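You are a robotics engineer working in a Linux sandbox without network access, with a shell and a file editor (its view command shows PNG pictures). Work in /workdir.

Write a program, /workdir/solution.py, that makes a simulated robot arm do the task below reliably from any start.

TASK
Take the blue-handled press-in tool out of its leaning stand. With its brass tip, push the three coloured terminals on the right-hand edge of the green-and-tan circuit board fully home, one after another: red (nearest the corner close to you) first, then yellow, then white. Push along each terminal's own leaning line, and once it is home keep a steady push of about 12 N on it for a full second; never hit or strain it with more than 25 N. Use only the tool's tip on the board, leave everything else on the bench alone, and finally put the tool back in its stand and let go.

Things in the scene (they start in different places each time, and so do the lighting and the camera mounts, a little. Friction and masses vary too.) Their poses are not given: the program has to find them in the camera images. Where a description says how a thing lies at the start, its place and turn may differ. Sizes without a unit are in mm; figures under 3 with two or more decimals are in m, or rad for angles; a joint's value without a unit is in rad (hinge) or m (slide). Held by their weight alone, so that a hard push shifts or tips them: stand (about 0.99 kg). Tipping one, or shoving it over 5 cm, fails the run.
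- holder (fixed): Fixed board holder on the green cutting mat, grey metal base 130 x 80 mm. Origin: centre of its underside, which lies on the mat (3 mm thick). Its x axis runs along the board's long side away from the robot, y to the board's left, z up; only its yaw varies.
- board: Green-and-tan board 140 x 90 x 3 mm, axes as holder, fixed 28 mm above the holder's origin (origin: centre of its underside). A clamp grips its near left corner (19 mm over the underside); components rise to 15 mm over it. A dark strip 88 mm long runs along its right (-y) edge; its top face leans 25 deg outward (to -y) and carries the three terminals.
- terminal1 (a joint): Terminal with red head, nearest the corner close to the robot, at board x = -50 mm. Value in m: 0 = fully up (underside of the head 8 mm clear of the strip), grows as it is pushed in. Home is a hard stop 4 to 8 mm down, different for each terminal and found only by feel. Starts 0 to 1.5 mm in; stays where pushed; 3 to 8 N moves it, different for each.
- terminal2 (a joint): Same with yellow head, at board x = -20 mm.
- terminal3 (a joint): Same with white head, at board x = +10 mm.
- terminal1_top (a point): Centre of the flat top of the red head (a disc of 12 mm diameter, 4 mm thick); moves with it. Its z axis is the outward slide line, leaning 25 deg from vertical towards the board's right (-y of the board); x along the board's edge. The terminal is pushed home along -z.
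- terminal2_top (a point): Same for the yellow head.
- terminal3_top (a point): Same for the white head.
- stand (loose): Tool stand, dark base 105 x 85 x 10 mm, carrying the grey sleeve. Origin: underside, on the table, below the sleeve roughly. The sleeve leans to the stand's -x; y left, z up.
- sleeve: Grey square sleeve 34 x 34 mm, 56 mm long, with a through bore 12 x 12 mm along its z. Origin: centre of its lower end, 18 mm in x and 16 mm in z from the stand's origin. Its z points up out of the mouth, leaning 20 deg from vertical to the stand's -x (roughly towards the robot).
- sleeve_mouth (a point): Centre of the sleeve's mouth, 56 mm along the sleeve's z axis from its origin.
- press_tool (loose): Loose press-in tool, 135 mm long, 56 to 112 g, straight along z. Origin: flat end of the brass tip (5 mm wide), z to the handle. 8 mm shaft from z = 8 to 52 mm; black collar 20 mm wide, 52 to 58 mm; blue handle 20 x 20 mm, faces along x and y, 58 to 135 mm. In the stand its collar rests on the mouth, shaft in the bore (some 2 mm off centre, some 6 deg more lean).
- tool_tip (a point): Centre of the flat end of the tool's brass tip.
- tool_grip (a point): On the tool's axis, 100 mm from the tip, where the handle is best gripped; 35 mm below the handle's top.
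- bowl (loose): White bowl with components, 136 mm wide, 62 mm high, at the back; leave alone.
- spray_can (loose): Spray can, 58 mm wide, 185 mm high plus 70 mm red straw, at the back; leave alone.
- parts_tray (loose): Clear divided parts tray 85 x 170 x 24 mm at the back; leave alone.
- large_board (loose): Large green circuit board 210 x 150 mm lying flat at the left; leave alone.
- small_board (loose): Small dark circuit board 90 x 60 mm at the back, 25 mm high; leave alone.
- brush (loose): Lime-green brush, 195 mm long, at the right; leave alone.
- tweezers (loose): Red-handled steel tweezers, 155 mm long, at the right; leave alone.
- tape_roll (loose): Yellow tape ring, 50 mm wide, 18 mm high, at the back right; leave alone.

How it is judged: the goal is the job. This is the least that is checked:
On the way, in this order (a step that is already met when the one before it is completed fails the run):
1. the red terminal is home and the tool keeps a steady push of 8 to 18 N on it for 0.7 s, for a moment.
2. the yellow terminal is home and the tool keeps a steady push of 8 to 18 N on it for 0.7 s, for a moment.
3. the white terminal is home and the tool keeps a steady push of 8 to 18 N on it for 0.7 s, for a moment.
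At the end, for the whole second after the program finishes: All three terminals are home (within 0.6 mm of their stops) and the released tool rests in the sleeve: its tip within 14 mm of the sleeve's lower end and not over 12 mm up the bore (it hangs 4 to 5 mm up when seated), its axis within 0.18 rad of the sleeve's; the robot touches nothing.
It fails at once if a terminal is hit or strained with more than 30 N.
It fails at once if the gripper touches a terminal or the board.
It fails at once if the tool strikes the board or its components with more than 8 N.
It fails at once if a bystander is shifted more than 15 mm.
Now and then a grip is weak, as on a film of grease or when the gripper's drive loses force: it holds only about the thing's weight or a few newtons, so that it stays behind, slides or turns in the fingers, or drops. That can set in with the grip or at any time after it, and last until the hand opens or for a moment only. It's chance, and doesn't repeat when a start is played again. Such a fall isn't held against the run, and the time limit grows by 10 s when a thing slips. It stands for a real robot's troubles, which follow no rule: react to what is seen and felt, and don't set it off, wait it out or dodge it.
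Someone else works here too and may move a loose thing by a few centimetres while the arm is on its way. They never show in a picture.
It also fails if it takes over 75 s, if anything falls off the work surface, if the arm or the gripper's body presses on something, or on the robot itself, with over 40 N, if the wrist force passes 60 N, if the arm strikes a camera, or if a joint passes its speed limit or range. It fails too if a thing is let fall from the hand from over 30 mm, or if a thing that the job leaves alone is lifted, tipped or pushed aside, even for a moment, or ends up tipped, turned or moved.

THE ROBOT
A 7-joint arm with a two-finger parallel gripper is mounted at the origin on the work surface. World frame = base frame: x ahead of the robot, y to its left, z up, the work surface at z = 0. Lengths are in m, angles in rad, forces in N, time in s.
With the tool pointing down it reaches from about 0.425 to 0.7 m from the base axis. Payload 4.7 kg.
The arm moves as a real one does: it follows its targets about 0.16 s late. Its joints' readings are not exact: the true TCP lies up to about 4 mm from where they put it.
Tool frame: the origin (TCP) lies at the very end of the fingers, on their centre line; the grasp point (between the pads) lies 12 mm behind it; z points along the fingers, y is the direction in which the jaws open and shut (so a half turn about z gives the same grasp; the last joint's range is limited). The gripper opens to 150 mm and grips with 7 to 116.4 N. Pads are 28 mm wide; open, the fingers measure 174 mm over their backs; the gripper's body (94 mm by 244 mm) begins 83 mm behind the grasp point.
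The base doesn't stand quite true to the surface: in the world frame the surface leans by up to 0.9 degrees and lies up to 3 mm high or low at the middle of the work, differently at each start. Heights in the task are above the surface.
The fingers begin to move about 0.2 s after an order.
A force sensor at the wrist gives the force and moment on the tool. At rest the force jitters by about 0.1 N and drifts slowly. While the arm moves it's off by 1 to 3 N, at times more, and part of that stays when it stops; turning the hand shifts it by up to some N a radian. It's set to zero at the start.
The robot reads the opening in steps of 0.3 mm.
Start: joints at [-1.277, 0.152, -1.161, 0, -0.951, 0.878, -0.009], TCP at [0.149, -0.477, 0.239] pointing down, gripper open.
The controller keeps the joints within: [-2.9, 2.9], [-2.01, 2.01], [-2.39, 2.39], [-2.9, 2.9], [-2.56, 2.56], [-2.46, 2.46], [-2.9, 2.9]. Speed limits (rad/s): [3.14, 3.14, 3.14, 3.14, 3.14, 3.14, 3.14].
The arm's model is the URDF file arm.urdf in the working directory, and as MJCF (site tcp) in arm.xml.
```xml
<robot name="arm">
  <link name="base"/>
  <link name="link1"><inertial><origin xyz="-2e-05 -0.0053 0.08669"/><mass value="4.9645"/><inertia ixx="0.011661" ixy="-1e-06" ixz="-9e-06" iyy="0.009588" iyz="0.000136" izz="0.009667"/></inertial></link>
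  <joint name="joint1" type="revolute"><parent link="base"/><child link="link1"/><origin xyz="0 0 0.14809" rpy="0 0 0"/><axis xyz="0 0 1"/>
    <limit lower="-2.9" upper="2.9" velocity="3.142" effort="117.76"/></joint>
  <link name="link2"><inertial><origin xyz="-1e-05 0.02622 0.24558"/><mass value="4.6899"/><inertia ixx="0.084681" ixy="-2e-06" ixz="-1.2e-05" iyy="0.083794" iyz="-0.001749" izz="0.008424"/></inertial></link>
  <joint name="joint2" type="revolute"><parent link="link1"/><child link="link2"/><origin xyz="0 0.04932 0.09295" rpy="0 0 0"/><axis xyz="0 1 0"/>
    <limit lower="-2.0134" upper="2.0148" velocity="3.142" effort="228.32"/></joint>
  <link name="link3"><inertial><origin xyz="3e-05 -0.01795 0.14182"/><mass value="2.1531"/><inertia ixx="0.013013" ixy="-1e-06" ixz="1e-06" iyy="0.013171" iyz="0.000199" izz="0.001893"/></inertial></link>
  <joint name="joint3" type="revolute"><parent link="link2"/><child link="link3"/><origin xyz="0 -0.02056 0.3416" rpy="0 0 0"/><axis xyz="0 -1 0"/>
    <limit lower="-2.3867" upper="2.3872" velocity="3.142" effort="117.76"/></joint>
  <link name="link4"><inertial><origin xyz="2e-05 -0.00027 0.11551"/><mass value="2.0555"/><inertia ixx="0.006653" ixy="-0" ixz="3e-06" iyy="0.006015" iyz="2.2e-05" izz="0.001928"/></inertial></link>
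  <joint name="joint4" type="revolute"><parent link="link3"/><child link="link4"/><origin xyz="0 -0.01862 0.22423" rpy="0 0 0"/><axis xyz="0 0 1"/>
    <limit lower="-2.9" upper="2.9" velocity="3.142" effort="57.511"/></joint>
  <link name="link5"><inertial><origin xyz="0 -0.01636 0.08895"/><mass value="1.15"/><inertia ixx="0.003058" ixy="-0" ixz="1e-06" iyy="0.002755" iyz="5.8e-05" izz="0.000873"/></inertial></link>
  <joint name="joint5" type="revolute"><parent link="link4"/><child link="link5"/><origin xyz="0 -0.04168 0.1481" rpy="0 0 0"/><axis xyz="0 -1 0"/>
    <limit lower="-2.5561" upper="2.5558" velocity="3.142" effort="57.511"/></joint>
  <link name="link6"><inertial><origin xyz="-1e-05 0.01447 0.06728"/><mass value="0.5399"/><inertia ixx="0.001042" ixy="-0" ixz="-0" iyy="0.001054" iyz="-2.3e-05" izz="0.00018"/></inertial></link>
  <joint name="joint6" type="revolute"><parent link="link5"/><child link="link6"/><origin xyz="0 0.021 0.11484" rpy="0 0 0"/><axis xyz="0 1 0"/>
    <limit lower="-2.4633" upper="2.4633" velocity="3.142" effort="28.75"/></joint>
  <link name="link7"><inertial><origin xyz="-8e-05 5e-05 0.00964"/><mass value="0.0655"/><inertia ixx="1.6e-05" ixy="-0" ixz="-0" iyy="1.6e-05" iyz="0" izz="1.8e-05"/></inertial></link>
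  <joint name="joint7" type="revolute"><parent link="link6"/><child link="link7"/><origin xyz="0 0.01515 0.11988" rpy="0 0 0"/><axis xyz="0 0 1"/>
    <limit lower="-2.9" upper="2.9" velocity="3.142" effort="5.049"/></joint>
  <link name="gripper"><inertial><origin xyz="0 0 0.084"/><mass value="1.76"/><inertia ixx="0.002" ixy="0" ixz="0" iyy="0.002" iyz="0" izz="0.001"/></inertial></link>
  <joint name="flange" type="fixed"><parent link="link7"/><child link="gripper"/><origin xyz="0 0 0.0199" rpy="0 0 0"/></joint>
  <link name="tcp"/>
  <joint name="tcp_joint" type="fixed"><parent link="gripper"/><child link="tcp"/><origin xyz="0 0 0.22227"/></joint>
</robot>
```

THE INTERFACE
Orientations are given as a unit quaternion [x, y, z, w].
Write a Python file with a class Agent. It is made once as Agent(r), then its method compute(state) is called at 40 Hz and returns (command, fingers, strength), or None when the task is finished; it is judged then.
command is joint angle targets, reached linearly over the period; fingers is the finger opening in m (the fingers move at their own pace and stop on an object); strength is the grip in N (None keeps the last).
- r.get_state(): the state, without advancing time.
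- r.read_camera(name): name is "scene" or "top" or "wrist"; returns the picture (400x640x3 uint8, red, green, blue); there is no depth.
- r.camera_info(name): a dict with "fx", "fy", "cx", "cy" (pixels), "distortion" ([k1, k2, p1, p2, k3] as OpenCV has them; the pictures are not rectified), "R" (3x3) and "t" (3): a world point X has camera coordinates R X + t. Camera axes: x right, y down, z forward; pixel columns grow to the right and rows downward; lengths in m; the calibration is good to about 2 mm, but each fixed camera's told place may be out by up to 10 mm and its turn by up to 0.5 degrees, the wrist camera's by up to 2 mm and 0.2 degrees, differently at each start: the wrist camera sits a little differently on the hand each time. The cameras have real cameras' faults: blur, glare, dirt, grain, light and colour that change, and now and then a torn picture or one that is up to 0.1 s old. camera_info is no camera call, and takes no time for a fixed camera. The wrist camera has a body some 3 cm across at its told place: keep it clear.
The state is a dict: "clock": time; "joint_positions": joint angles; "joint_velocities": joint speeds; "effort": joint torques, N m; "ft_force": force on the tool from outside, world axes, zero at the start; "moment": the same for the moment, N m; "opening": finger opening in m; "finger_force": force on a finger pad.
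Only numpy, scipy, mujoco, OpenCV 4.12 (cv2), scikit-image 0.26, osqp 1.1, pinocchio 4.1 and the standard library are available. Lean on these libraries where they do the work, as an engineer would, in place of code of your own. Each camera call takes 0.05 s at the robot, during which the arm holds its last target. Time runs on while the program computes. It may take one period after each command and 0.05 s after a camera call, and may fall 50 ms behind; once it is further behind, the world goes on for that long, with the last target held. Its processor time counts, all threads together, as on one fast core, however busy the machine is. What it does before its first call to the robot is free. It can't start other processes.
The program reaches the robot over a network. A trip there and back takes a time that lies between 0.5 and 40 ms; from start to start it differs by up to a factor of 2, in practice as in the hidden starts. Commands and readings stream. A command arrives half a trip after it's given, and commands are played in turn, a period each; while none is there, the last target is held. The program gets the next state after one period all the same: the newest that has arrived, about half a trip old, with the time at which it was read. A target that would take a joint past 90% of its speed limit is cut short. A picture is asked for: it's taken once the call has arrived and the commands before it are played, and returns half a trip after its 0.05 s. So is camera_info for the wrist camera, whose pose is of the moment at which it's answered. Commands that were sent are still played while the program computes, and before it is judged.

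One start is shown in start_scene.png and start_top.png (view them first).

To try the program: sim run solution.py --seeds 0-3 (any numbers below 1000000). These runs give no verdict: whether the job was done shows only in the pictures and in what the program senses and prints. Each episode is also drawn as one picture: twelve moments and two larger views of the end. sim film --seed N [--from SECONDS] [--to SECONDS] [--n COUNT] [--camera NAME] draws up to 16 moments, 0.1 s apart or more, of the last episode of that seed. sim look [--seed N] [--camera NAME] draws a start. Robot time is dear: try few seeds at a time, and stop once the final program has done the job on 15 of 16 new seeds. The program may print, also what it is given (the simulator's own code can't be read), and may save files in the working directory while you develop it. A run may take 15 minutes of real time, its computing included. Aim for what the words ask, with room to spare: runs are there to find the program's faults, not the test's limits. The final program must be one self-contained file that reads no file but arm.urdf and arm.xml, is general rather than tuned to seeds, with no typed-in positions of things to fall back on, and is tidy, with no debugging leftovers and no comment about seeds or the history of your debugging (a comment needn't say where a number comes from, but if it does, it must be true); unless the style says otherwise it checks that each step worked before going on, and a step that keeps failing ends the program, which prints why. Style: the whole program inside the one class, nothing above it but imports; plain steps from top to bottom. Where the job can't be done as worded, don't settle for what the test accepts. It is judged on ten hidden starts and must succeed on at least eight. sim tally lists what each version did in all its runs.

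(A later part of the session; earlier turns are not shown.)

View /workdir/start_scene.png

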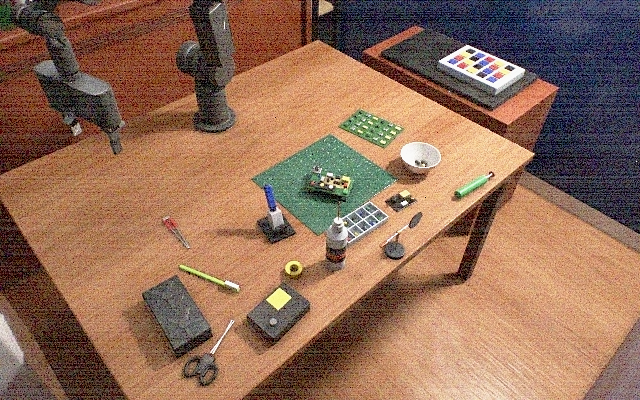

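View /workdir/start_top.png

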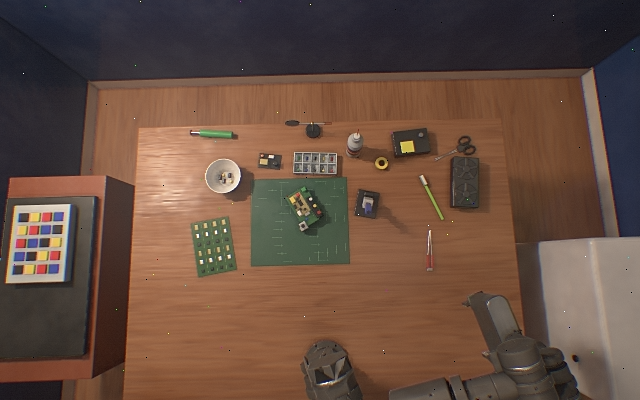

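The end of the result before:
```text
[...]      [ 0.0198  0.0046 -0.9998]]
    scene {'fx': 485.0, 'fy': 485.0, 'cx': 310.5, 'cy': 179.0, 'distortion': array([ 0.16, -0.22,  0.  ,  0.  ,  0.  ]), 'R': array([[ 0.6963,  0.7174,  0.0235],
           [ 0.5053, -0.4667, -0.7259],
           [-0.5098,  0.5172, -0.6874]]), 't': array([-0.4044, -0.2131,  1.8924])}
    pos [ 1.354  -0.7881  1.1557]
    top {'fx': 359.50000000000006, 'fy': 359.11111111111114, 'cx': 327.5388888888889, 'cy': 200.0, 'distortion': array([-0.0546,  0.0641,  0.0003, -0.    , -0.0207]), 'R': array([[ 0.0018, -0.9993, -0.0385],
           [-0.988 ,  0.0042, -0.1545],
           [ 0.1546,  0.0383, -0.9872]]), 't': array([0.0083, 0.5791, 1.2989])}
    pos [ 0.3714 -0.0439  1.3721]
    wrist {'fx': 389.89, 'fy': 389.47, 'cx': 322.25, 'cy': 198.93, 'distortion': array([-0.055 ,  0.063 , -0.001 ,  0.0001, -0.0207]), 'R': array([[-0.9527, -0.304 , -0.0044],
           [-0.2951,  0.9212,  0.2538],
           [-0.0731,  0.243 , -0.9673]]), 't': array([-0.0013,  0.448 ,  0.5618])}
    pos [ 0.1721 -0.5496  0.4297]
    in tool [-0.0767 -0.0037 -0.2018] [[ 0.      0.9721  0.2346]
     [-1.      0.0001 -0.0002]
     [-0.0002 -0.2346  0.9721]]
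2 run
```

```bash
cd /workdir; cat > dev/base.py <<'E'
import numpy as np, mujoco, pickle, cv2
from scipy.spatial.transform import Rotation as Rot
class Agent:
    DT=0.025
    def __init__(s,r):
        s.r=r
        s.m=mujoco.MjModel.from_xml_path('arm.xml'); s.d=mujoco.MjData(s.m)
        s.st=r.get_state(); s.q=np.array(s.st['joint_positions']); s.rest=s.q.copy()
        s.open=0.15; s.grip=80; s.log=[]; s.pics=[]
        s.g=s.job()
    def compute(s,st):
        s.st=st
        try: next(s.g)
        except StopIteration:
            import glob
            tag='%08d'%int(abs(s.pics[0]['info']['t'][0])*1e8)
            pickle.dump((s.log,s.pics),open(f'dev/data_{s.NAME}_{tag}.pkl','wb')); print(tag); return None
        s.log.append((dict(st),s.q.copy()))
        return s.q.copy(),s.open,s.grip
    def fk(s,q):
        s.d.qpos[:]=q; mujoco.mj_kinematics(s.m,s.d); mujoco.mj_comPos(s.m,s.d)
        return s.d.site_xpos[0].copy(), s.d.site_xmat[0].reshape(3,3).copy()
    def ik(s,p,R,q,n=4):
        q=q.copy(); J=np.zeros((6,7))
        for i in range(n):
            pp,RR=s.fk(q); mujoco.mj_jacSite(s.m,s.d,J[:3],J[3:],0)
            e=np.r_[p-pp,Rot.from_matrix(R@RR.T).as_rotvec(), -(q[4]+q[5])]
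            A=np.vstack([J,[0,0,0,0,1,1,0]])
            q+=np.linalg.solve(A.T@A+1e-6*np.eye(7),A.T@e)
        return q
    def move(s,p,R,T):
        p0,R0=s.fk(s.q); w=Rot.from_matrix(R@R0.T).as_rotvec(); n=int(T/s.DT)
        for i in range(1,n+1):
            u=i/n; u=u**3*(10-15*u+6*u*u)
            s.q=s.ik(p0+u*(np.array(p)-p0),Rot.from_rotvec(u*w).as_matrix()@R0,s.q); yield
    def wait(s,T):
        for i in range(int(T/s.DT)): yield
    def snap(s,name,tag=''):
        im=s.r.read_camera(name); info=s.r.camera_info(name)
        s.pics.append(dict(im=im,info=info,name=name,tag=tag,q=np.array(s.r.get_state()['joint_positions']),qc=s.q.copy(),t=s.st['clock']))
        return im,info
    def down(s,yaw,tilt=0):
        return Rot.from_euler('z',yaw).as_matrix()@np.diag([-1.,1,-1])@Rot.from_euler('y',tilt).as_matrix()
    def ortho(s,im,c,z):
        X,Y=np.meshgrid(np.arange(.3,.78,.002),np.arange(-.45,.35,.002),indexing='ij')
        P=np.stack([X,Y,0*X+z],-1)
        uv=cv2.projectPoints(P.reshape(-1,3),cv2.Rodrigues(np.array(c['R']))[0],np.array(c['t']),np.array([[c['fx'],0,c['cx']],[0,c['fy'],c['cy']],[0,0,1]]),np.array(c['distortion']))[0].reshape(*X.shape,2).astype('f')
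        return cv2.remap(im,uv,None,cv2.INTER_LINEAR).astype('f'),P
    def coarse(s):
        im,c=s.snap('top'); s.snap('scene')
        o,P=s.ortho(im,c,.12); o=cv2.GaussianBlur(o,(0,0),4)
        b=(o[...,2]-o[...,:2].max(-1))/(o.sum(-1)+60)
        h=P[np.unravel_index(b.argmax(),b.shape)]
        o,P=s.ortho(im,c,.035); o=cv2.GaussianBlur(o,(0,0),1.5)
        g=(o[...,1]>1.15*o[...,0]).astype('u1')
        n,l,st,_=cv2.connectedComponentsWithStats(g); k=1+st[1:,4].argmax()
        hull=cv2.fillConvexPoly(0*g,cv2.convexHull(cv2.findNonZero((l==k).astype('u1'))),1); hull=cv2.erode(hull,np.ones((7,7)))
        t=cv2.GaussianBlur(hull*np.maximum(o[...,0]-o[...,2],0),(0,0),12)
        bd=P[np.unravel_index(t.argmax(),t.shape)]
        print('handle',h,'board',bd)
        return h,bd
E
cat dev/base.py > dev/p1.py; cat >> dev/p1.py <<'E'
    NAME='p1'
    def job(s):
        h,b=s.coarse(); s.open=0.06
        for p,R,T,tag in [(h+[-.04,-.13,.08],s.down(0,0),1.8,'s1'),(h+[-.04,.13,.08],s.down(0,0),1.2,'s2'),(h+[-.08,0,.09],s.down(0,0.1),1.0,'s3'),
                 (b+[-.1,-.03,.15],s.down(0,0),1.3,'b1'),(b+[.03,-.12,.11],s.down(1.9,0.25),1.8,'b2')]:
            yield from s.move(p,R,T); yield from s.wait(0.8); s.snap('wrist',tag); s.snap('wrist',tag)
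        s.snap('scene'); s.snap('top')
        yield from s.move(p+[0,0.005,-.015],R,3); yield from s.wait(1)
E
sim run dev/p1.py --seeds 1-3
```

```text
seed 1: ran (17.26 s, 0.14 s of it while the program computed)
  peaks (forces smoothed over 0.04 s; joint_speed as a share of its limit): {'wrist_N': 6.36, 'joint_speed': 0.64}
  printed:
    handle [ 0.408 -0.264  0.12 ] board [0.576 0.206 0.035]
    03236705
seed 2: ran (17.2 s, 0.08 s of it while the program computed)
  peaks (forces smoothed over 0.04 s; joint_speed as a share of its limit): {'wrist_N': 6.88, 'joint_speed': 0.62}
  printed:
    handle [ 0.518 -0.204  0.12 ] board [0.536 0.11  0.035]
    00831800
seed 3: ran (17.2 s, 0.1 s of it while the program computed)
  peaks (forces smoothed over 0.04 s; joint_speed as a share of its limit): {'wrist_N': 6.12, 'joint_speed': 0.63}
  printed:
    handle [ 0.372 -0.214  0.12 ] board [0.57  0.12  0.035]
    03756419
seed 1 drawn, picture: /workdir/pics/film_5_1.png
seed 2 drawn, picture: /workdir/pics/film_5_2.png
seed 3 drawn, picture: /workdir/pics/film_5_3.png
3 run
```

```bash
cd /workdir; cat > dev/show.py <<'E'
import pickle,sys,cv2,numpy as np
rows=[]
for f in sys.argv[1:]:
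    log,pics=pickle.load(open(f,'rb'))
    ims=[p['im'] for p in pics if p['name']=='wrist'][::2]
    rows.append(np.vstack(ims))
cv2.imwrite('m.png',np.hstack(rows)[...,::-1])
E
python dev/show.py dev/data_p1_*.pkl
python - <<'E'
import pickle,numpy as np,mujoco,glob
np.set_printoptions(precision=2,suppress=True,linewidth=200)
m=mujoco.MjModel.from_xml_path('arm.xml'); d=mujoco.MjData(m)
def fk(q):
    d.qpos[:]=q; mujoco.mj_kinematics(m,d); return d.site_xpos[0].copy()
log,pics=pickle.load(open('dev/data_p1_03236705.pkl','rb'))
for st,q in log[::5]:
    print('%.2f'%st['clock'],(st['joint_positions']-q)*1e3,(fk(st['joint_positions'])-fk(q))*1e3,st['ft_force'],st['moment'],round(st['opening'],4))
E
```

View /workdir/m.png

```text
0.00 [ -0.04  10.55  20.86   0.01 -46.46 -36.15   0.04] [-0.01 -0.    0.  ] [0. 0. 0.] [ 0.01 -0.01  0.  ] 0.1499
0.37 [ -2.59   8.92  15.77   0.05 -29.97 -23.52   4.07] [-0.95 -1.21 -0.03] [ 0.76 -0.44  5.33] [-0.06 -0.07 -0.01] 0.1499
0.49 [-13.73   8.95   5.1    0.27 -11.59  -7.09  19.62] [-6.59 -1.25 -3.16] [0.78 0.25 2.55] [ 0.02 -0.08 -0.  ] 0.1453
0.62 [-30.59   6.18   7.22   0.47  -5.9   -0.58  44.2 ] [-14.13  -4.83  -0.33] [-0.09 -0.2   3.1 ] [-0.04 -0.03 -0.02] 0.1207
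0.74 [-47.23   3.99   9.61   0.96  -5.6    3.4   73.13] [-21.67  -7.57   1.87] [-0.06 -0.11  2.61] [-0.07 -0.01 -0.02] 0.0936
0.87 [-63.48   0.95   9.49   1.59  -6.81   7.95 101.8 ] [-29.34  -9.38   3.25] [-0.13 -0.24  2.65] [-0.07 -0.02 -0.01] 0.0669
0.99 [-76.6   -4.48   5.67   2.31  -7.97  11.54 126.66] [-35.78 -10.73   4.16] [ 0.4  -0.53  3.08] [-0.06 -0.01 -0.01] 0.0605
1.12 [-83.94 -15.12  -1.15   2.93  -8.35  11.87 143.94] [-39.5  -12.28   6.4 ] [-0.13 -0.57  2.56] [-0.06 -0.04 -0.01] 0.0599
1.24 [-84.44 -25.93  -9.91   3.53  -7.82  11.67 150.51] [-40.41 -12.59   8.01] [ 0.66 -0.23  3.35] [-0.05 -0.08 -0.  ] 0.0599
1.37 [-78.29 -31.89 -23.35   4.    -6.98  10.8  144.55] [-39.53  -9.88   5.21] [1.95 0.63 4.51] [-0.05 -0.09  0.  ] 0.0599
1.49 [-66.69 -33.43 -32.46   4.29  -6.1    9.74 127.11] [-36.04  -6.36   2.19] [1.05 1.03 3.03] [-0.01 -0.08  0.  ] 0.0599
1.62 [-50.93 -31.25 -32.48   4.43  -4.39   8.1  100.53] [-28.92  -3.73   1.36] [0.58 1.92 2.16] [-0.02 -0.11 -0.02] 0.0599
1.74 [-30.88 -25.19 -28.57   4.5   -3.05   6.72  68.61] [-19.51   0.55   0.17] [0.63 0.8  2.47] [-0.02 -0.11 -0.02] 0.0599
1.87 [ -7.79 -17.41 -22.25   4.93  -1.95   5.65  36.66] [-8.46  6.4  -0.95] [3.03 2.6  4.68] [ 0.13 -0.27  0.  ] 0.0599
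1.99 [  1.39  -9.39 -13.79   4.04  -1.14   3.9   11.98] [-2.64  6.63 -1.32] [1.2  0.97 2.99] [-0.02 -0.09 -0.  ] 0.0599
2.12 [ 3.24 -4.06 -6.26  1.97 -0.38  1.96  1.76] [-0.14  4.02 -0.7 ] [0.93 0.55 2.96] [-0.05 -0.07 -0.01] 0.0599
2.24 [ 1.57 -1.73 -2.78  0.98 -0.27  1.15 -0.54] [-0.08  1.97 -0.36] [1.4  0.87 3.04] [-0.04 -0.07 -0.02] 0.0599
2.37 [-0.92 -0.7  -1.21  0.53 -0.17  0.68 -0.74] [-0.69  0.37 -0.19] [1.21 0.87 3.01] [-0.02 -0.04 -0.  ] 0.0599
2.49 [-4.04 -0.25 -0.54  0.29 -0.09  0.39 -0.72] [-1.75 -1.13 -0.12] [0.96 1.12 3.03] [-0.02 -0.06 -0.01] 0.0599
2.62 [-7.8  -0.06 -0.23  0.06 -0.06  0.22 -0.7 ] [-3.19 -2.7  -0.08] [1.01 0.74 3.44] [-0.03 -0.04 -0.02] 0.0599
2.74 [-5.86  0.01 -0.12 -0.4  -0.05  0.13 -0.72] [-2.52 -2.18 -0.06] [0.74 0.59 3.13] [-0.02 -0.05 -0.04] 0.0599
2.98 [-1.78  0.41  0.46 -0.38 -0.04  0.06 -0.97] [-0.75 -0.85 -0.01] [0.54 0.79 3.03] [-0.01 -0.05 -0.01] 0.0599
3.10 [-8.78 15.15 18.12 -0.45 -1.45  1.49 -8.65] [-0.21 -7.   -0.01] [0.46 0.69 3.22] [-0.03 -0.02 -0.04] 0.0599
3.23 [-31.42  56.95  67.75  -0.57  -3.49   3.04 -30.59] [  2.04 -26.52   0.44] [ 2.16 -1.44  2.91] [-0.23 -0.12 -0.02] 0.0599
3.35 [-63.6   97.71 112.13  -0.56  -5.65   5.4  -62.38] [  1.86 -47.29   0.77] [ 0.07 -1.67  2.59] [-0.16 -0.03 -0.03] 0.0599
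3.48 [-97.58 123.92 135.4   -0.57  -3.93   3.7  -96.28] [  2.43 -64.56   1.42] [ 1.3  -0.66  3.11] [-0.15 -0.04 -0.03] 0.0599
3.60 [-123.11  125.09  129.97   -0.48   -0.46    0.22 -122.02] [  3.24 -71.78   2.3 ] [ 0.92 -0.32  1.77] [-0.07 -0.04 -0.03] 0.0599
3.73 [-129.01  103.3   103.38   -0.38    2.46   -1.82 -128.  ] [  3.71 -66.88   3.  ] [2.05 1.43 2.09] [ 0.   -0.06 -0.02] 0.0599
3.85 [-103.57   69.53   69.08   -0.39    4.33    4.77 -106.73] [  2.83 -48.79   3.32] [-1.21  2.83  1.79] [ 0.15  0.22 -0.02] 0.0599
3.98 [-56.41  36.81  39.18  -0.47   5.94   3.08 -66.97] [  5.08 -26.79   3.67] [-0.61  0.36  2.  ] [-0.06  0.03 -0.04] 0.0599
4.10 [-13.18  13.49  18.56  -0.43   5.99   2.9  -24.32] [ 5.58 -7.94  3.67] [0.24 0.41 3.08] [-0.06  0.02 -0.04] 0.0599
4.22 [ 3.02  3.89  7.85 -0.28  3.31  2.9  -5.47] [ 3.35 -0.12  2.34] [1.1  1.17 2.64] [ 0.05 -0.04 -0.02] 0.0599
4.35 [ 3.98  1.48  3.32 -0.37  1.82  2.87 -0.71] [1.36 0.98 1.09] [0.69 0.97 3.21] [-0.01 -0.04 -0.  ] 0.0599
4.47 [ 3.96  0.74  1.45 -0.38  1.03  2.85  0.18] [0.4  1.32 0.46] [0.84 0.63 3.06] [-0.04 -0.03 -0.01] 0.0599
4.60 [ 2.95  0.35  0.64 -0.37  0.58  2.85  0.23] [-0.18  1.12  0.21] [1.12 0.6  3.09] [ 0.01 -0.03 -0.03] 0.0599
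4.72 [ 1.53  0.13  0.28 -0.4   0.23  2.34  0.23] [-0.46  0.62  0.1 ] [0.82 0.73 3.13] [-0.03 -0.04 -0.03] 0.0599
4.85 [ 0.61  0.05  0.17 -0.38  0.25  1.04  0.22] [-0.17  0.14  0.08] [1.17 0.81 3.3 ] [-0.01 -0.04 -0.02] 0.0599
5.08 [ 1.1  -0.49 -0.51 -0.26  0.46  0.17  1.42] [ 0.08  0.31 -0.  ] [0.91 0.86 3.32] [-0.02 -0.04 -0.03] 0.0599
5.21 [16.41 -7.87 -8.56  1.87  3.1  -2.88 17.9 ] [ 2.09  6.98 -0.55] [1.75 1.06 3.38] [ 0.03 -0.1  -0.03] 0.0599
5.33 [ 46.4  -27.31 -30.28   7.92   7.66  -9.9   47.53] [ 5.17 21.38 -2.39] [0.57 1.75 4.04] [ 0.08 -0.05 -0.04] 0.0599
5.46 [ 73.19 -45.06 -52.29  14.9   12.07 -16.1   75.1 ] [ 9.06 34.98 -4.83] [0.98 1.82 2.95] [ 0.07 -0.04 -0.04] 0.0599
5.58 [ 83.02 -58.81 -66.19  19.99  14.28 -18.16  86.71] [11.85 41.42 -5.02] [1.52 1.71 2.7 ] [ 0.04 -0.1  -0.04] 0.0599
5.71 [ 72.97 -60.22 -68.12  20.94  13.02 -17.78  78.  ] [11.53 38.6  -4.85] [0.3  0.54 1.76] [-0.02 -0.12 -0.01] 0.0599
5.83 [ 46.4  -46.23 -53.97  16.59   9.93 -23.51  54.07] [10.69 24.76 -4.29] [ 2.84 -0.41  3.45] [-0.13 -0.33 -0.01] 0.0599
5.96 [ 11.26 -23.56 -30.17   1.76   4.77 -16.6   27.91] [ 1.36  5.67 -3.16] [-1.42 -2.95  1.86] [-0.38 -0.01  0.  ] 0.0599
6.08 [ -0.9   -7.46 -10.59   4.35   1.43  -8.22   8.82] [ 0.78  1.28 -1.63] [1.79 0.3  3.23] [-0.04 -0.23 -0.02] 0.0599
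6.21 [-1.47 -2.29 -3.55  2.81  0.26 -3.95  2.53] [ 0.57  0.33 -0.72] [0.81 0.76 3.25] [-0.04 -0.22 -0.02] 0.0599
6.33 [-1.84 -0.9  -1.32  1.42 -0.03 -2.01  0.85] [ 0.08 -0.26 -0.29] [0.58 1.01 2.86] [-0.01 -0.2  -0.02] 0.0599
6.46 [-1.81 -0.39 -0.56  0.76 -0.04 -1.07  0.37] [-0.14 -0.43 -0.13] [0.61 0.88 3.  ] [-0.01 -0.22 -0.02] 0.0599
6.58 [-1.8  -0.18 -0.23  0.41 -0.04 -0.61  0.18] [-0.27 -0.52 -0.05] [0.91 0.81 3.01] [-0.03 -0.22 -0.02] 0.0599
6.71 [-1.81 -0.06 -0.12  0.24 -0.07 -0.31  0.08] [-0.38 -0.53 -0.04] [0.86 0.88 3.1 ] [-0.01 -0.21 -0.01] 0.0599
6.83 [-1.4  -0.01 -0.01  0.09 -0.06 -0.16 -0.  ] [-0.32 -0.44 -0.01] [0.94 0.92 2.81] [-0.02 -0.23 -0.01] 0.0599
7.07 [-11.8    6.33   6.9   -1.64  -0.53   0.42 -12.12] [-1.89 -5.61  0.29] [1.2  0.74 2.99] [-0.   -0.22 -0.02] 0.0599
7.19 [-54.85  30.45  33.5   -9.21  -2.49   2.3  -56.24] [ -7.9  -27.01   1.7 ] [ 0.61 -0.69  2.01] [-0.15 -0.22 -0.01] 0.0599
7.32 [-122.17   50.22   59.18  -22.35   -6.83    6.7  -123.92] [-18.37 -58.12   5.01] [-0.26 -2.96  3.45] [-0.29 -0.13 -0.  ] 0.0599
7.44 [-195.05   45.84   58.47  -28.81  -14.46   14.94 -195.82] [-29.18 -85.77   6.73] [-0.55 -0.86  4.26] [-0.21 -0.06  0.01] 0.0599
7.57 [-246.74    7.61   27.06  -28.08  -21.16   21.6  -243.82] [ -34.01 -105.92    8.14] [-0.43 -1.68  2.74] [-0.17 -0.13 -0.02] 0.0599
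7.69 [-253.69  -49.44  -24.01  -20.49  -25.8    25.86 -248.47] [ -34.31 -112.2     8.88] [ 1.41 -1.63  1.39] [-0.09 -0.27 -0.02] 0.0599
7.82 [-213.61  -93.25  -76.24  -11.26  -24.68   24.89 -209.68] [ -34.2  -102.32    5.76] [-0.98  1.46  3.47] [ 0.05 -0.1  -0.02] 0.0599
7.94 [-138.95  -98.3   -90.17   -4.04  -17.35   17.74 -147.04] [-27.77 -74.55   4.28] [2.2  6.94 4.91] [ 0.65 -0.16 -0.03] 0.0599
8.07 [-72.92 -69.62 -68.84  -1.68 -10.77  11.11 -87.33] [-19.63 -44.04   2.1 ] [0.09 6.21 2.76] [ 0.36 -0.12 -0.03] 0.0599
8.19 [-20.33 -30.61 -32.36  -1.41  -6.62   6.96 -35.33] [-11.93 -15.56   0.11] [1.4  4.37 2.3 ] [ 0.25 -0.11 -0.03] 0.0599
8.32 [  2.42  -8.72 -10.36  -1.59  -4.11   4.29  -9.56] [-6.72 -1.88 -0.63] [0.9  1.81 2.91] [ 0.11 -0.09 -0.03] 0.0599
8.44 [ 4.07 -2.75 -3.1  -1.81 -2.4   2.5  -2.24] [-3.29  0.15 -0.21] [1.05 0.52 2.9 ] [-0.04 -0.08 -0.01] 0.0599
8.57 [ 4.17 -1.14 -1.06 -1.74 -1.41  1.49 -0.52] [-1.9   0.74 -0.02] [0.77 0.7  3.09] [-0.01 -0.04 -0.04] 0.0599
8.69 [ 3.06 -0.56 -0.48 -1.77 -0.8   0.86 -0.09] [-1.04  0.43  0.01] [0.77 0.59 3.04] [-0.03 -0.06 -0.01] 0.0599
8.82 [ 1.53 -0.29 -0.19 -1.74 -0.45  0.5  -0.02] [-0.42 -0.15  0.03] [0.8  0.54 3.28] [-0.02 -0.04 -0.01] 0.0599
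8.94 [ 0.57 -0.12 -0.1  -0.72 -0.25  0.41 -0.01] [-0.27 -0.13 -0.  ] [0.55 0.86 3.17] [-0.01 -0.01 -0.02] 0.0599
9.18 [-0.07 -0.13 -0.16 -0.13 -0.05  1.45  0.4 ] [-0.53 -0.29 -0.01] [0.99 0.58 3.23] [-0.02 -0.03 -0.01] 0.0599
9.30 [ 0.68 -4.23 -4.18  1.2   0.84  1.63 15.86] [-1.83  0.28  0.31] [0.93 0.92 3.25] [-0.01 -0.04 -0.  ] 0.0599
9.43 [  2.85 -16.38 -16.04   6.15   4.01   3.2   60.1 ] [-5.92  2.33  1.37] [0.2  0.79 3.28] [-0.03  0.02 -0.03] 0.0599
9.55 [  5.17 -33.86 -33.53  16.77   9.74  -2.68 125.61] [-9.01  7.54  2.88] [0.5  1.08 3.45] [-0.04  0.02 -0.02] 0.0599
9.68 [  6.09 -51.48 -51.14  27.85  14.79 -10.19 201.41] [-11.53  12.45   4.56] [1.22 1.   2.96] [ 0.02 -0.04 -0.03] 0.0599
9.80 [  4.63 -64.03 -63.5   39.39  15.46 -11.22 271.11] [-15.86  15.6    5.83] [0.56 0.5  4.69] [ 0.04 -0.03 -0.02] 0.0599
9.93 [  1.92 -67.62 -65.48  50.29  12.57  -8.4  322.02] [-19.23  18.02   6.71] [0.23 1.18 2.86] [ 0.08 -0.05 -0.04] 0.0599
10.05 [ -0.16 -61.24 -55.53  57.45   6.    -2.61 351.18] [-20.94  19.53   6.99] [1.83 1.67 4.16] [ 0.12 -0.06 -0.03] 0.0599
10.18 [ -0.2  -47.44 -36.89  58.45  -2.87  -2.36 354.57] [-18.53  20.67   6.5 ] [2.41 2.46 1.83] [ 0.25 -0.27  0.  ] 0.0599
10.30 [  1.81 -31.08 -16.22  52.85 -15.23  10.31 327.76] [-20.79  18.45   5.53] [ 1.57 -0.02  3.15] [ 0.22  0.01 -0.01] 0.0599
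10.43 [  4.51 -16.87  -0.51  43.08 -19.56  14.57 277.48] [-18.1   16.43   4.33] [0.23 1.09 3.4 ] [ 0.26 -0.05  0.01] 0.0599
10.55 [  5.83  -7.12   7.82  31.96 -19.12  14.01 215.64] [-13.92  13.5    3.05] [-0.15  0.22  1.85] [ 0.3   0.01 -0.01] 0.0599
10.68 [  5.17  -2.01  13.77  21.84 -14.49   9.39 144.3 ] [-7.1  10.71  3.89] [-0.51  0.61  2.9 ] [0.33 0.02 0.  ] 0.0599
10.80 [ 3.06  0.08 16.25 14.07 -8.15  3.12 75.36] [-0.31  8.11  5.11] [-0.23  1.8   2.96] [0.31 0.03 0.  ] 0.0599
10.93 [ 0.9   0.93 13.79  9.32 -3.14 -1.4  24.34] [3.12 5.75 4.45] [0.01 1.06 2.66] [0.34 0.06 0.  ] 0.0599
11.05 [ 0.08  0.98  9.31  5.09 -0.82 -1.03  4.55] [2.85 3.25 3.02] [-0.4   1.23  3.32] [ 0.34  0.05 -0.  ] 0.0599
11.18 [ 0.02  0.96  4.78  2.69 -0.29  5.84 -0.  ] [-0.74  1.01  1.25] [-0.46  1.12  3.26] [ 0.36  0.07 -0.02] 0.0599
11.30 [ 0.07  0.96  2.23  1.49 -0.24  3.51 -0.62] [-0.74  0.49  0.24] [-0.53  1.27  2.78] [ 0.38  0.08 -0.02] 0.0599
11.43 [ 0.05  1.02  1.01  0.79 -0.31  2.   -0.59] [-0.63  0.19 -0.27] [-0.24  1.24  2.75] [ 0.39  0.09 -0.01] 0.0599
11.55 [ 0.06  0.98  0.49  0.42 -0.27  1.07 -0.63] [-0.44  0.08 -0.44] [-0.14  1.13  3.06] [ 0.38  0.08 -0.02] 0.0599
11.68 [ 0.01  0.96  0.22  0.25 -0.26  0.61 -0.62] [-0.35 -0.   -0.53] [-0.16  0.93  2.95] [ 0.38  0.09 -0.01] 0.0599
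12.01 [ 0.02  0.98  0.1   0.05  0.48  0.43 -0.61] [-0.01  0.04 -0.51] [-0.28  0.85  3.04] [ 0.36  0.06 -0.03] 0.0599
12.13 [ 0.02  0.95  0.13  0.03  0.43  0.45 -0.68] [-0.02  0.03 -0.48] [-0.48  0.93  2.88] [ 0.38  0.09 -0.02] 0.0599
12.26 [-0.05  0.92  0.34  0.06  0.29  0.01 -0.44] [ 0.16  0.05 -0.38] [-0.42  1.27  2.98] [ 0.37  0.1  -0.03] 0.0599
12.38 [-0.18  0.81  0.77  0.04  0.08 -0.14 -0.45] [ 0.31  0.01 -0.13] [-0.33  0.92  2.94] [ 0.36  0.07 -0.03] 0.0599
12.51 [-0.36  0.56  1.07  0.01 -0.32  0.28 -0.59] [ 0.16 -0.18  0.12] [-0.75  1.16  3.92] [ 0.34  0.11 -0.02] 0.0599
12.63 [-0.62  0.37  0.83  0.01 -0.85  0.75 -0.73] [-0.27 -0.48  0.08] [-0.42  1.28  3.47] [ 0.37  0.09 -0.01] 0.0599
12.76 [-0.92  0.07  1.33 -0.   -0.58  0.6  -0.92] [ 0.14 -0.54  0.51] [-0.56  1.39  3.31] [ 0.36  0.07 -0.02] 0.0599
12.88 [-1.31 -0.27  1.77  0.01 -0.9   0.88 -1.14] [ 0.15 -0.79  0.89] [-0.36  1.24  3.11] [ 0.36  0.07 -0.02] 0.0599
13.01 [-1.82 -0.71  2.16 -0.03 -1.17  1.15 -1.3 ] [ 0.18 -1.12  1.32] [-0.46  0.92  3.21] [ 0.39  0.06 -0.01] 0.0599
13.13 [-2.34 -1.2   2.45 -0.03 -1.39  1.36 -1.45] [ 0.23 -1.44  1.72] [-0.38  1.17  3.37] [ 0.37  0.07 -0.02] 0.0599
13.26 [-2.84 -1.7   2.63 -0.07 -1.51  1.51 -1.54] [ 0.3  -1.76  2.1 ] [-0.34  1.42  3.01] [ 0.36  0.08 -0.01] 0.0599
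13.38 [-2.4  -2.28  2.75 -0.08 -1.61  1.62 -1.61] [ 0.29 -1.49  2.5 ] [-0.37  1.48  3.03] [ 0.37  0.08 -0.03] 0.0599
13.51 [-1.62 -2.84  2.81 -0.09 -1.64  1.64 -1.68] [ 0.28 -1.    2.87] [-0.4   1.38  3.35] [ 0.36  0.09 -0.03] 0.0599
13.63 [-1.12 -3.42  2.78 -0.14 -1.64  1.63 -1.66] [ 0.3  -0.7   3.21] [-0.38  1.    2.82] [ 0.37  0.08 -0.01] 0.0599
13.76 [-0.82 -2.98  2.82 -0.15 -1.46  1.47 -1.59] [ 0.38 -0.48  2.98] [-0.1   1.35  3.06] [ 0.38  0.07 -0.01] 0.0599
13.88 [-0.67 -1.83  2.42 -0.17 -1.51  1.51 -1.5 ] [ 0.07 -0.5   2.1 ] [-0.26  1.08  2.82] [ 0.37  0.09 -0.01] 0.0599
14.01 [-0.6  -1.16  2.21 -0.17 -1.36  1.33 -1.38] [ 0.05 -0.47  1.61] [-0.25  1.1   2.85] [ 0.36  0.08 -0.01] 0.0599
14.13 [-0.55 -0.76  1.95 -0.19 -1.15  1.17 -1.19] [ 0.04 -0.44  1.27] [-0.46  1.28  2.92] [ 0.36  0.08 -0.02] 0.0599
14.26 [-0.44 -0.57  1.66 -0.17 -0.99  0.97 -0.98] [ 0.03 -0.36  1.04] [-0.39  1.01  3.19] [ 0.37  0.09 -0.02] 0.0599
14.38 [-0.37 -0.38  1.29 -0.2  -0.77  0.79 -0.77] [ 0.02 -0.33  0.78] [-0.64  1.11  3.  ] [ 0.37  0.07 -0.01] 0.0599
14.51 [-0.3  -0.26  0.96 -0.19 -0.56  0.59 -0.56] [ 0.03 -0.28  0.57] [-0.49  1.44  2.75] [ 0.36  0.08 -0.02] 0.0599
14.63 [-0.18 -0.21  0.64 -0.19 -0.38  0.36 -0.38] [ 0.04 -0.2   0.41] [-0.31  1.15  2.82] [ 0.37  0.08 -0.01] 0.0599
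14.76 [-0.09 -0.1   0.35 -0.23 -0.21  0.19 -0.2 ] [ 0.04 -0.15  0.23] [-0.35  1.46  2.88] [ 0.37  0.08 -0.02] 0.0599
14.88 [-0.03 -0.05  0.13 -0.21 -0.06  0.08 -0.07] [ 0.03 -0.1   0.11] [-0.33  1.35  2.96] [ 0.37  0.07 -0.02] 0.0599
15.01 [-0.02 -0.03  0.03 -0.2  -0.    0.02 -0.01] [ 0.04 -0.09  0.06] [-0.43  1.19  2.95] [ 0.36  0.09 -0.03] 0.0599
15.13 [-0.03 -0.01  0.01 -0.21  0.01 -0.01 -0.  ] [ 0.04 -0.1   0.03] [-0.39  1.3   3.04] [ 0.35  0.06 -0.02] 0.0599
15.26 [-0.02 -0.01  0.   -0.2   0.   -0.02 -0.01] [ 0.04 -0.09  0.03] [-0.36  1.27  2.86] [0.38 0.08 0.  ] 0.0599
15.38 [ 0.   -0.02  0.04 -0.19  0.01  0.01 -0.02] [ 0.04 -0.07  0.05] [-0.34  1.21  3.02] [ 0.36  0.07 -0.01] 0.0599
15.51 [-0.03 -0.01  0.03 -0.18  0.01 -0.01 -0.02] [ 0.05 -0.09  0.05] [-0.46  1.38  3.01] [ 0.36  0.09 -0.02] 0.0599
15.63 [-0.    0.    0.03 -0.21  0.    0.01  0.01] [ 0.04 -0.08  0.04] [-0.4   1.22  2.82] [ 0.35  0.07 -0.01] 0.0599
15.76 [ 0.   -0.01  0.01 -0.19 -0.01  0.01  0.02] [ 0.02 -0.08  0.03] [-0.45  1.28  2.92] [ 0.37  0.08 -0.01] 0.0599
15.88 [-0.01 -0.01 -0.   -0.18 -0.    0.04  0.01] [ 0.01 -0.08  0.02] [-0.5   1.25  2.97] [ 0.37  0.08 -0.03] 0.0599
```

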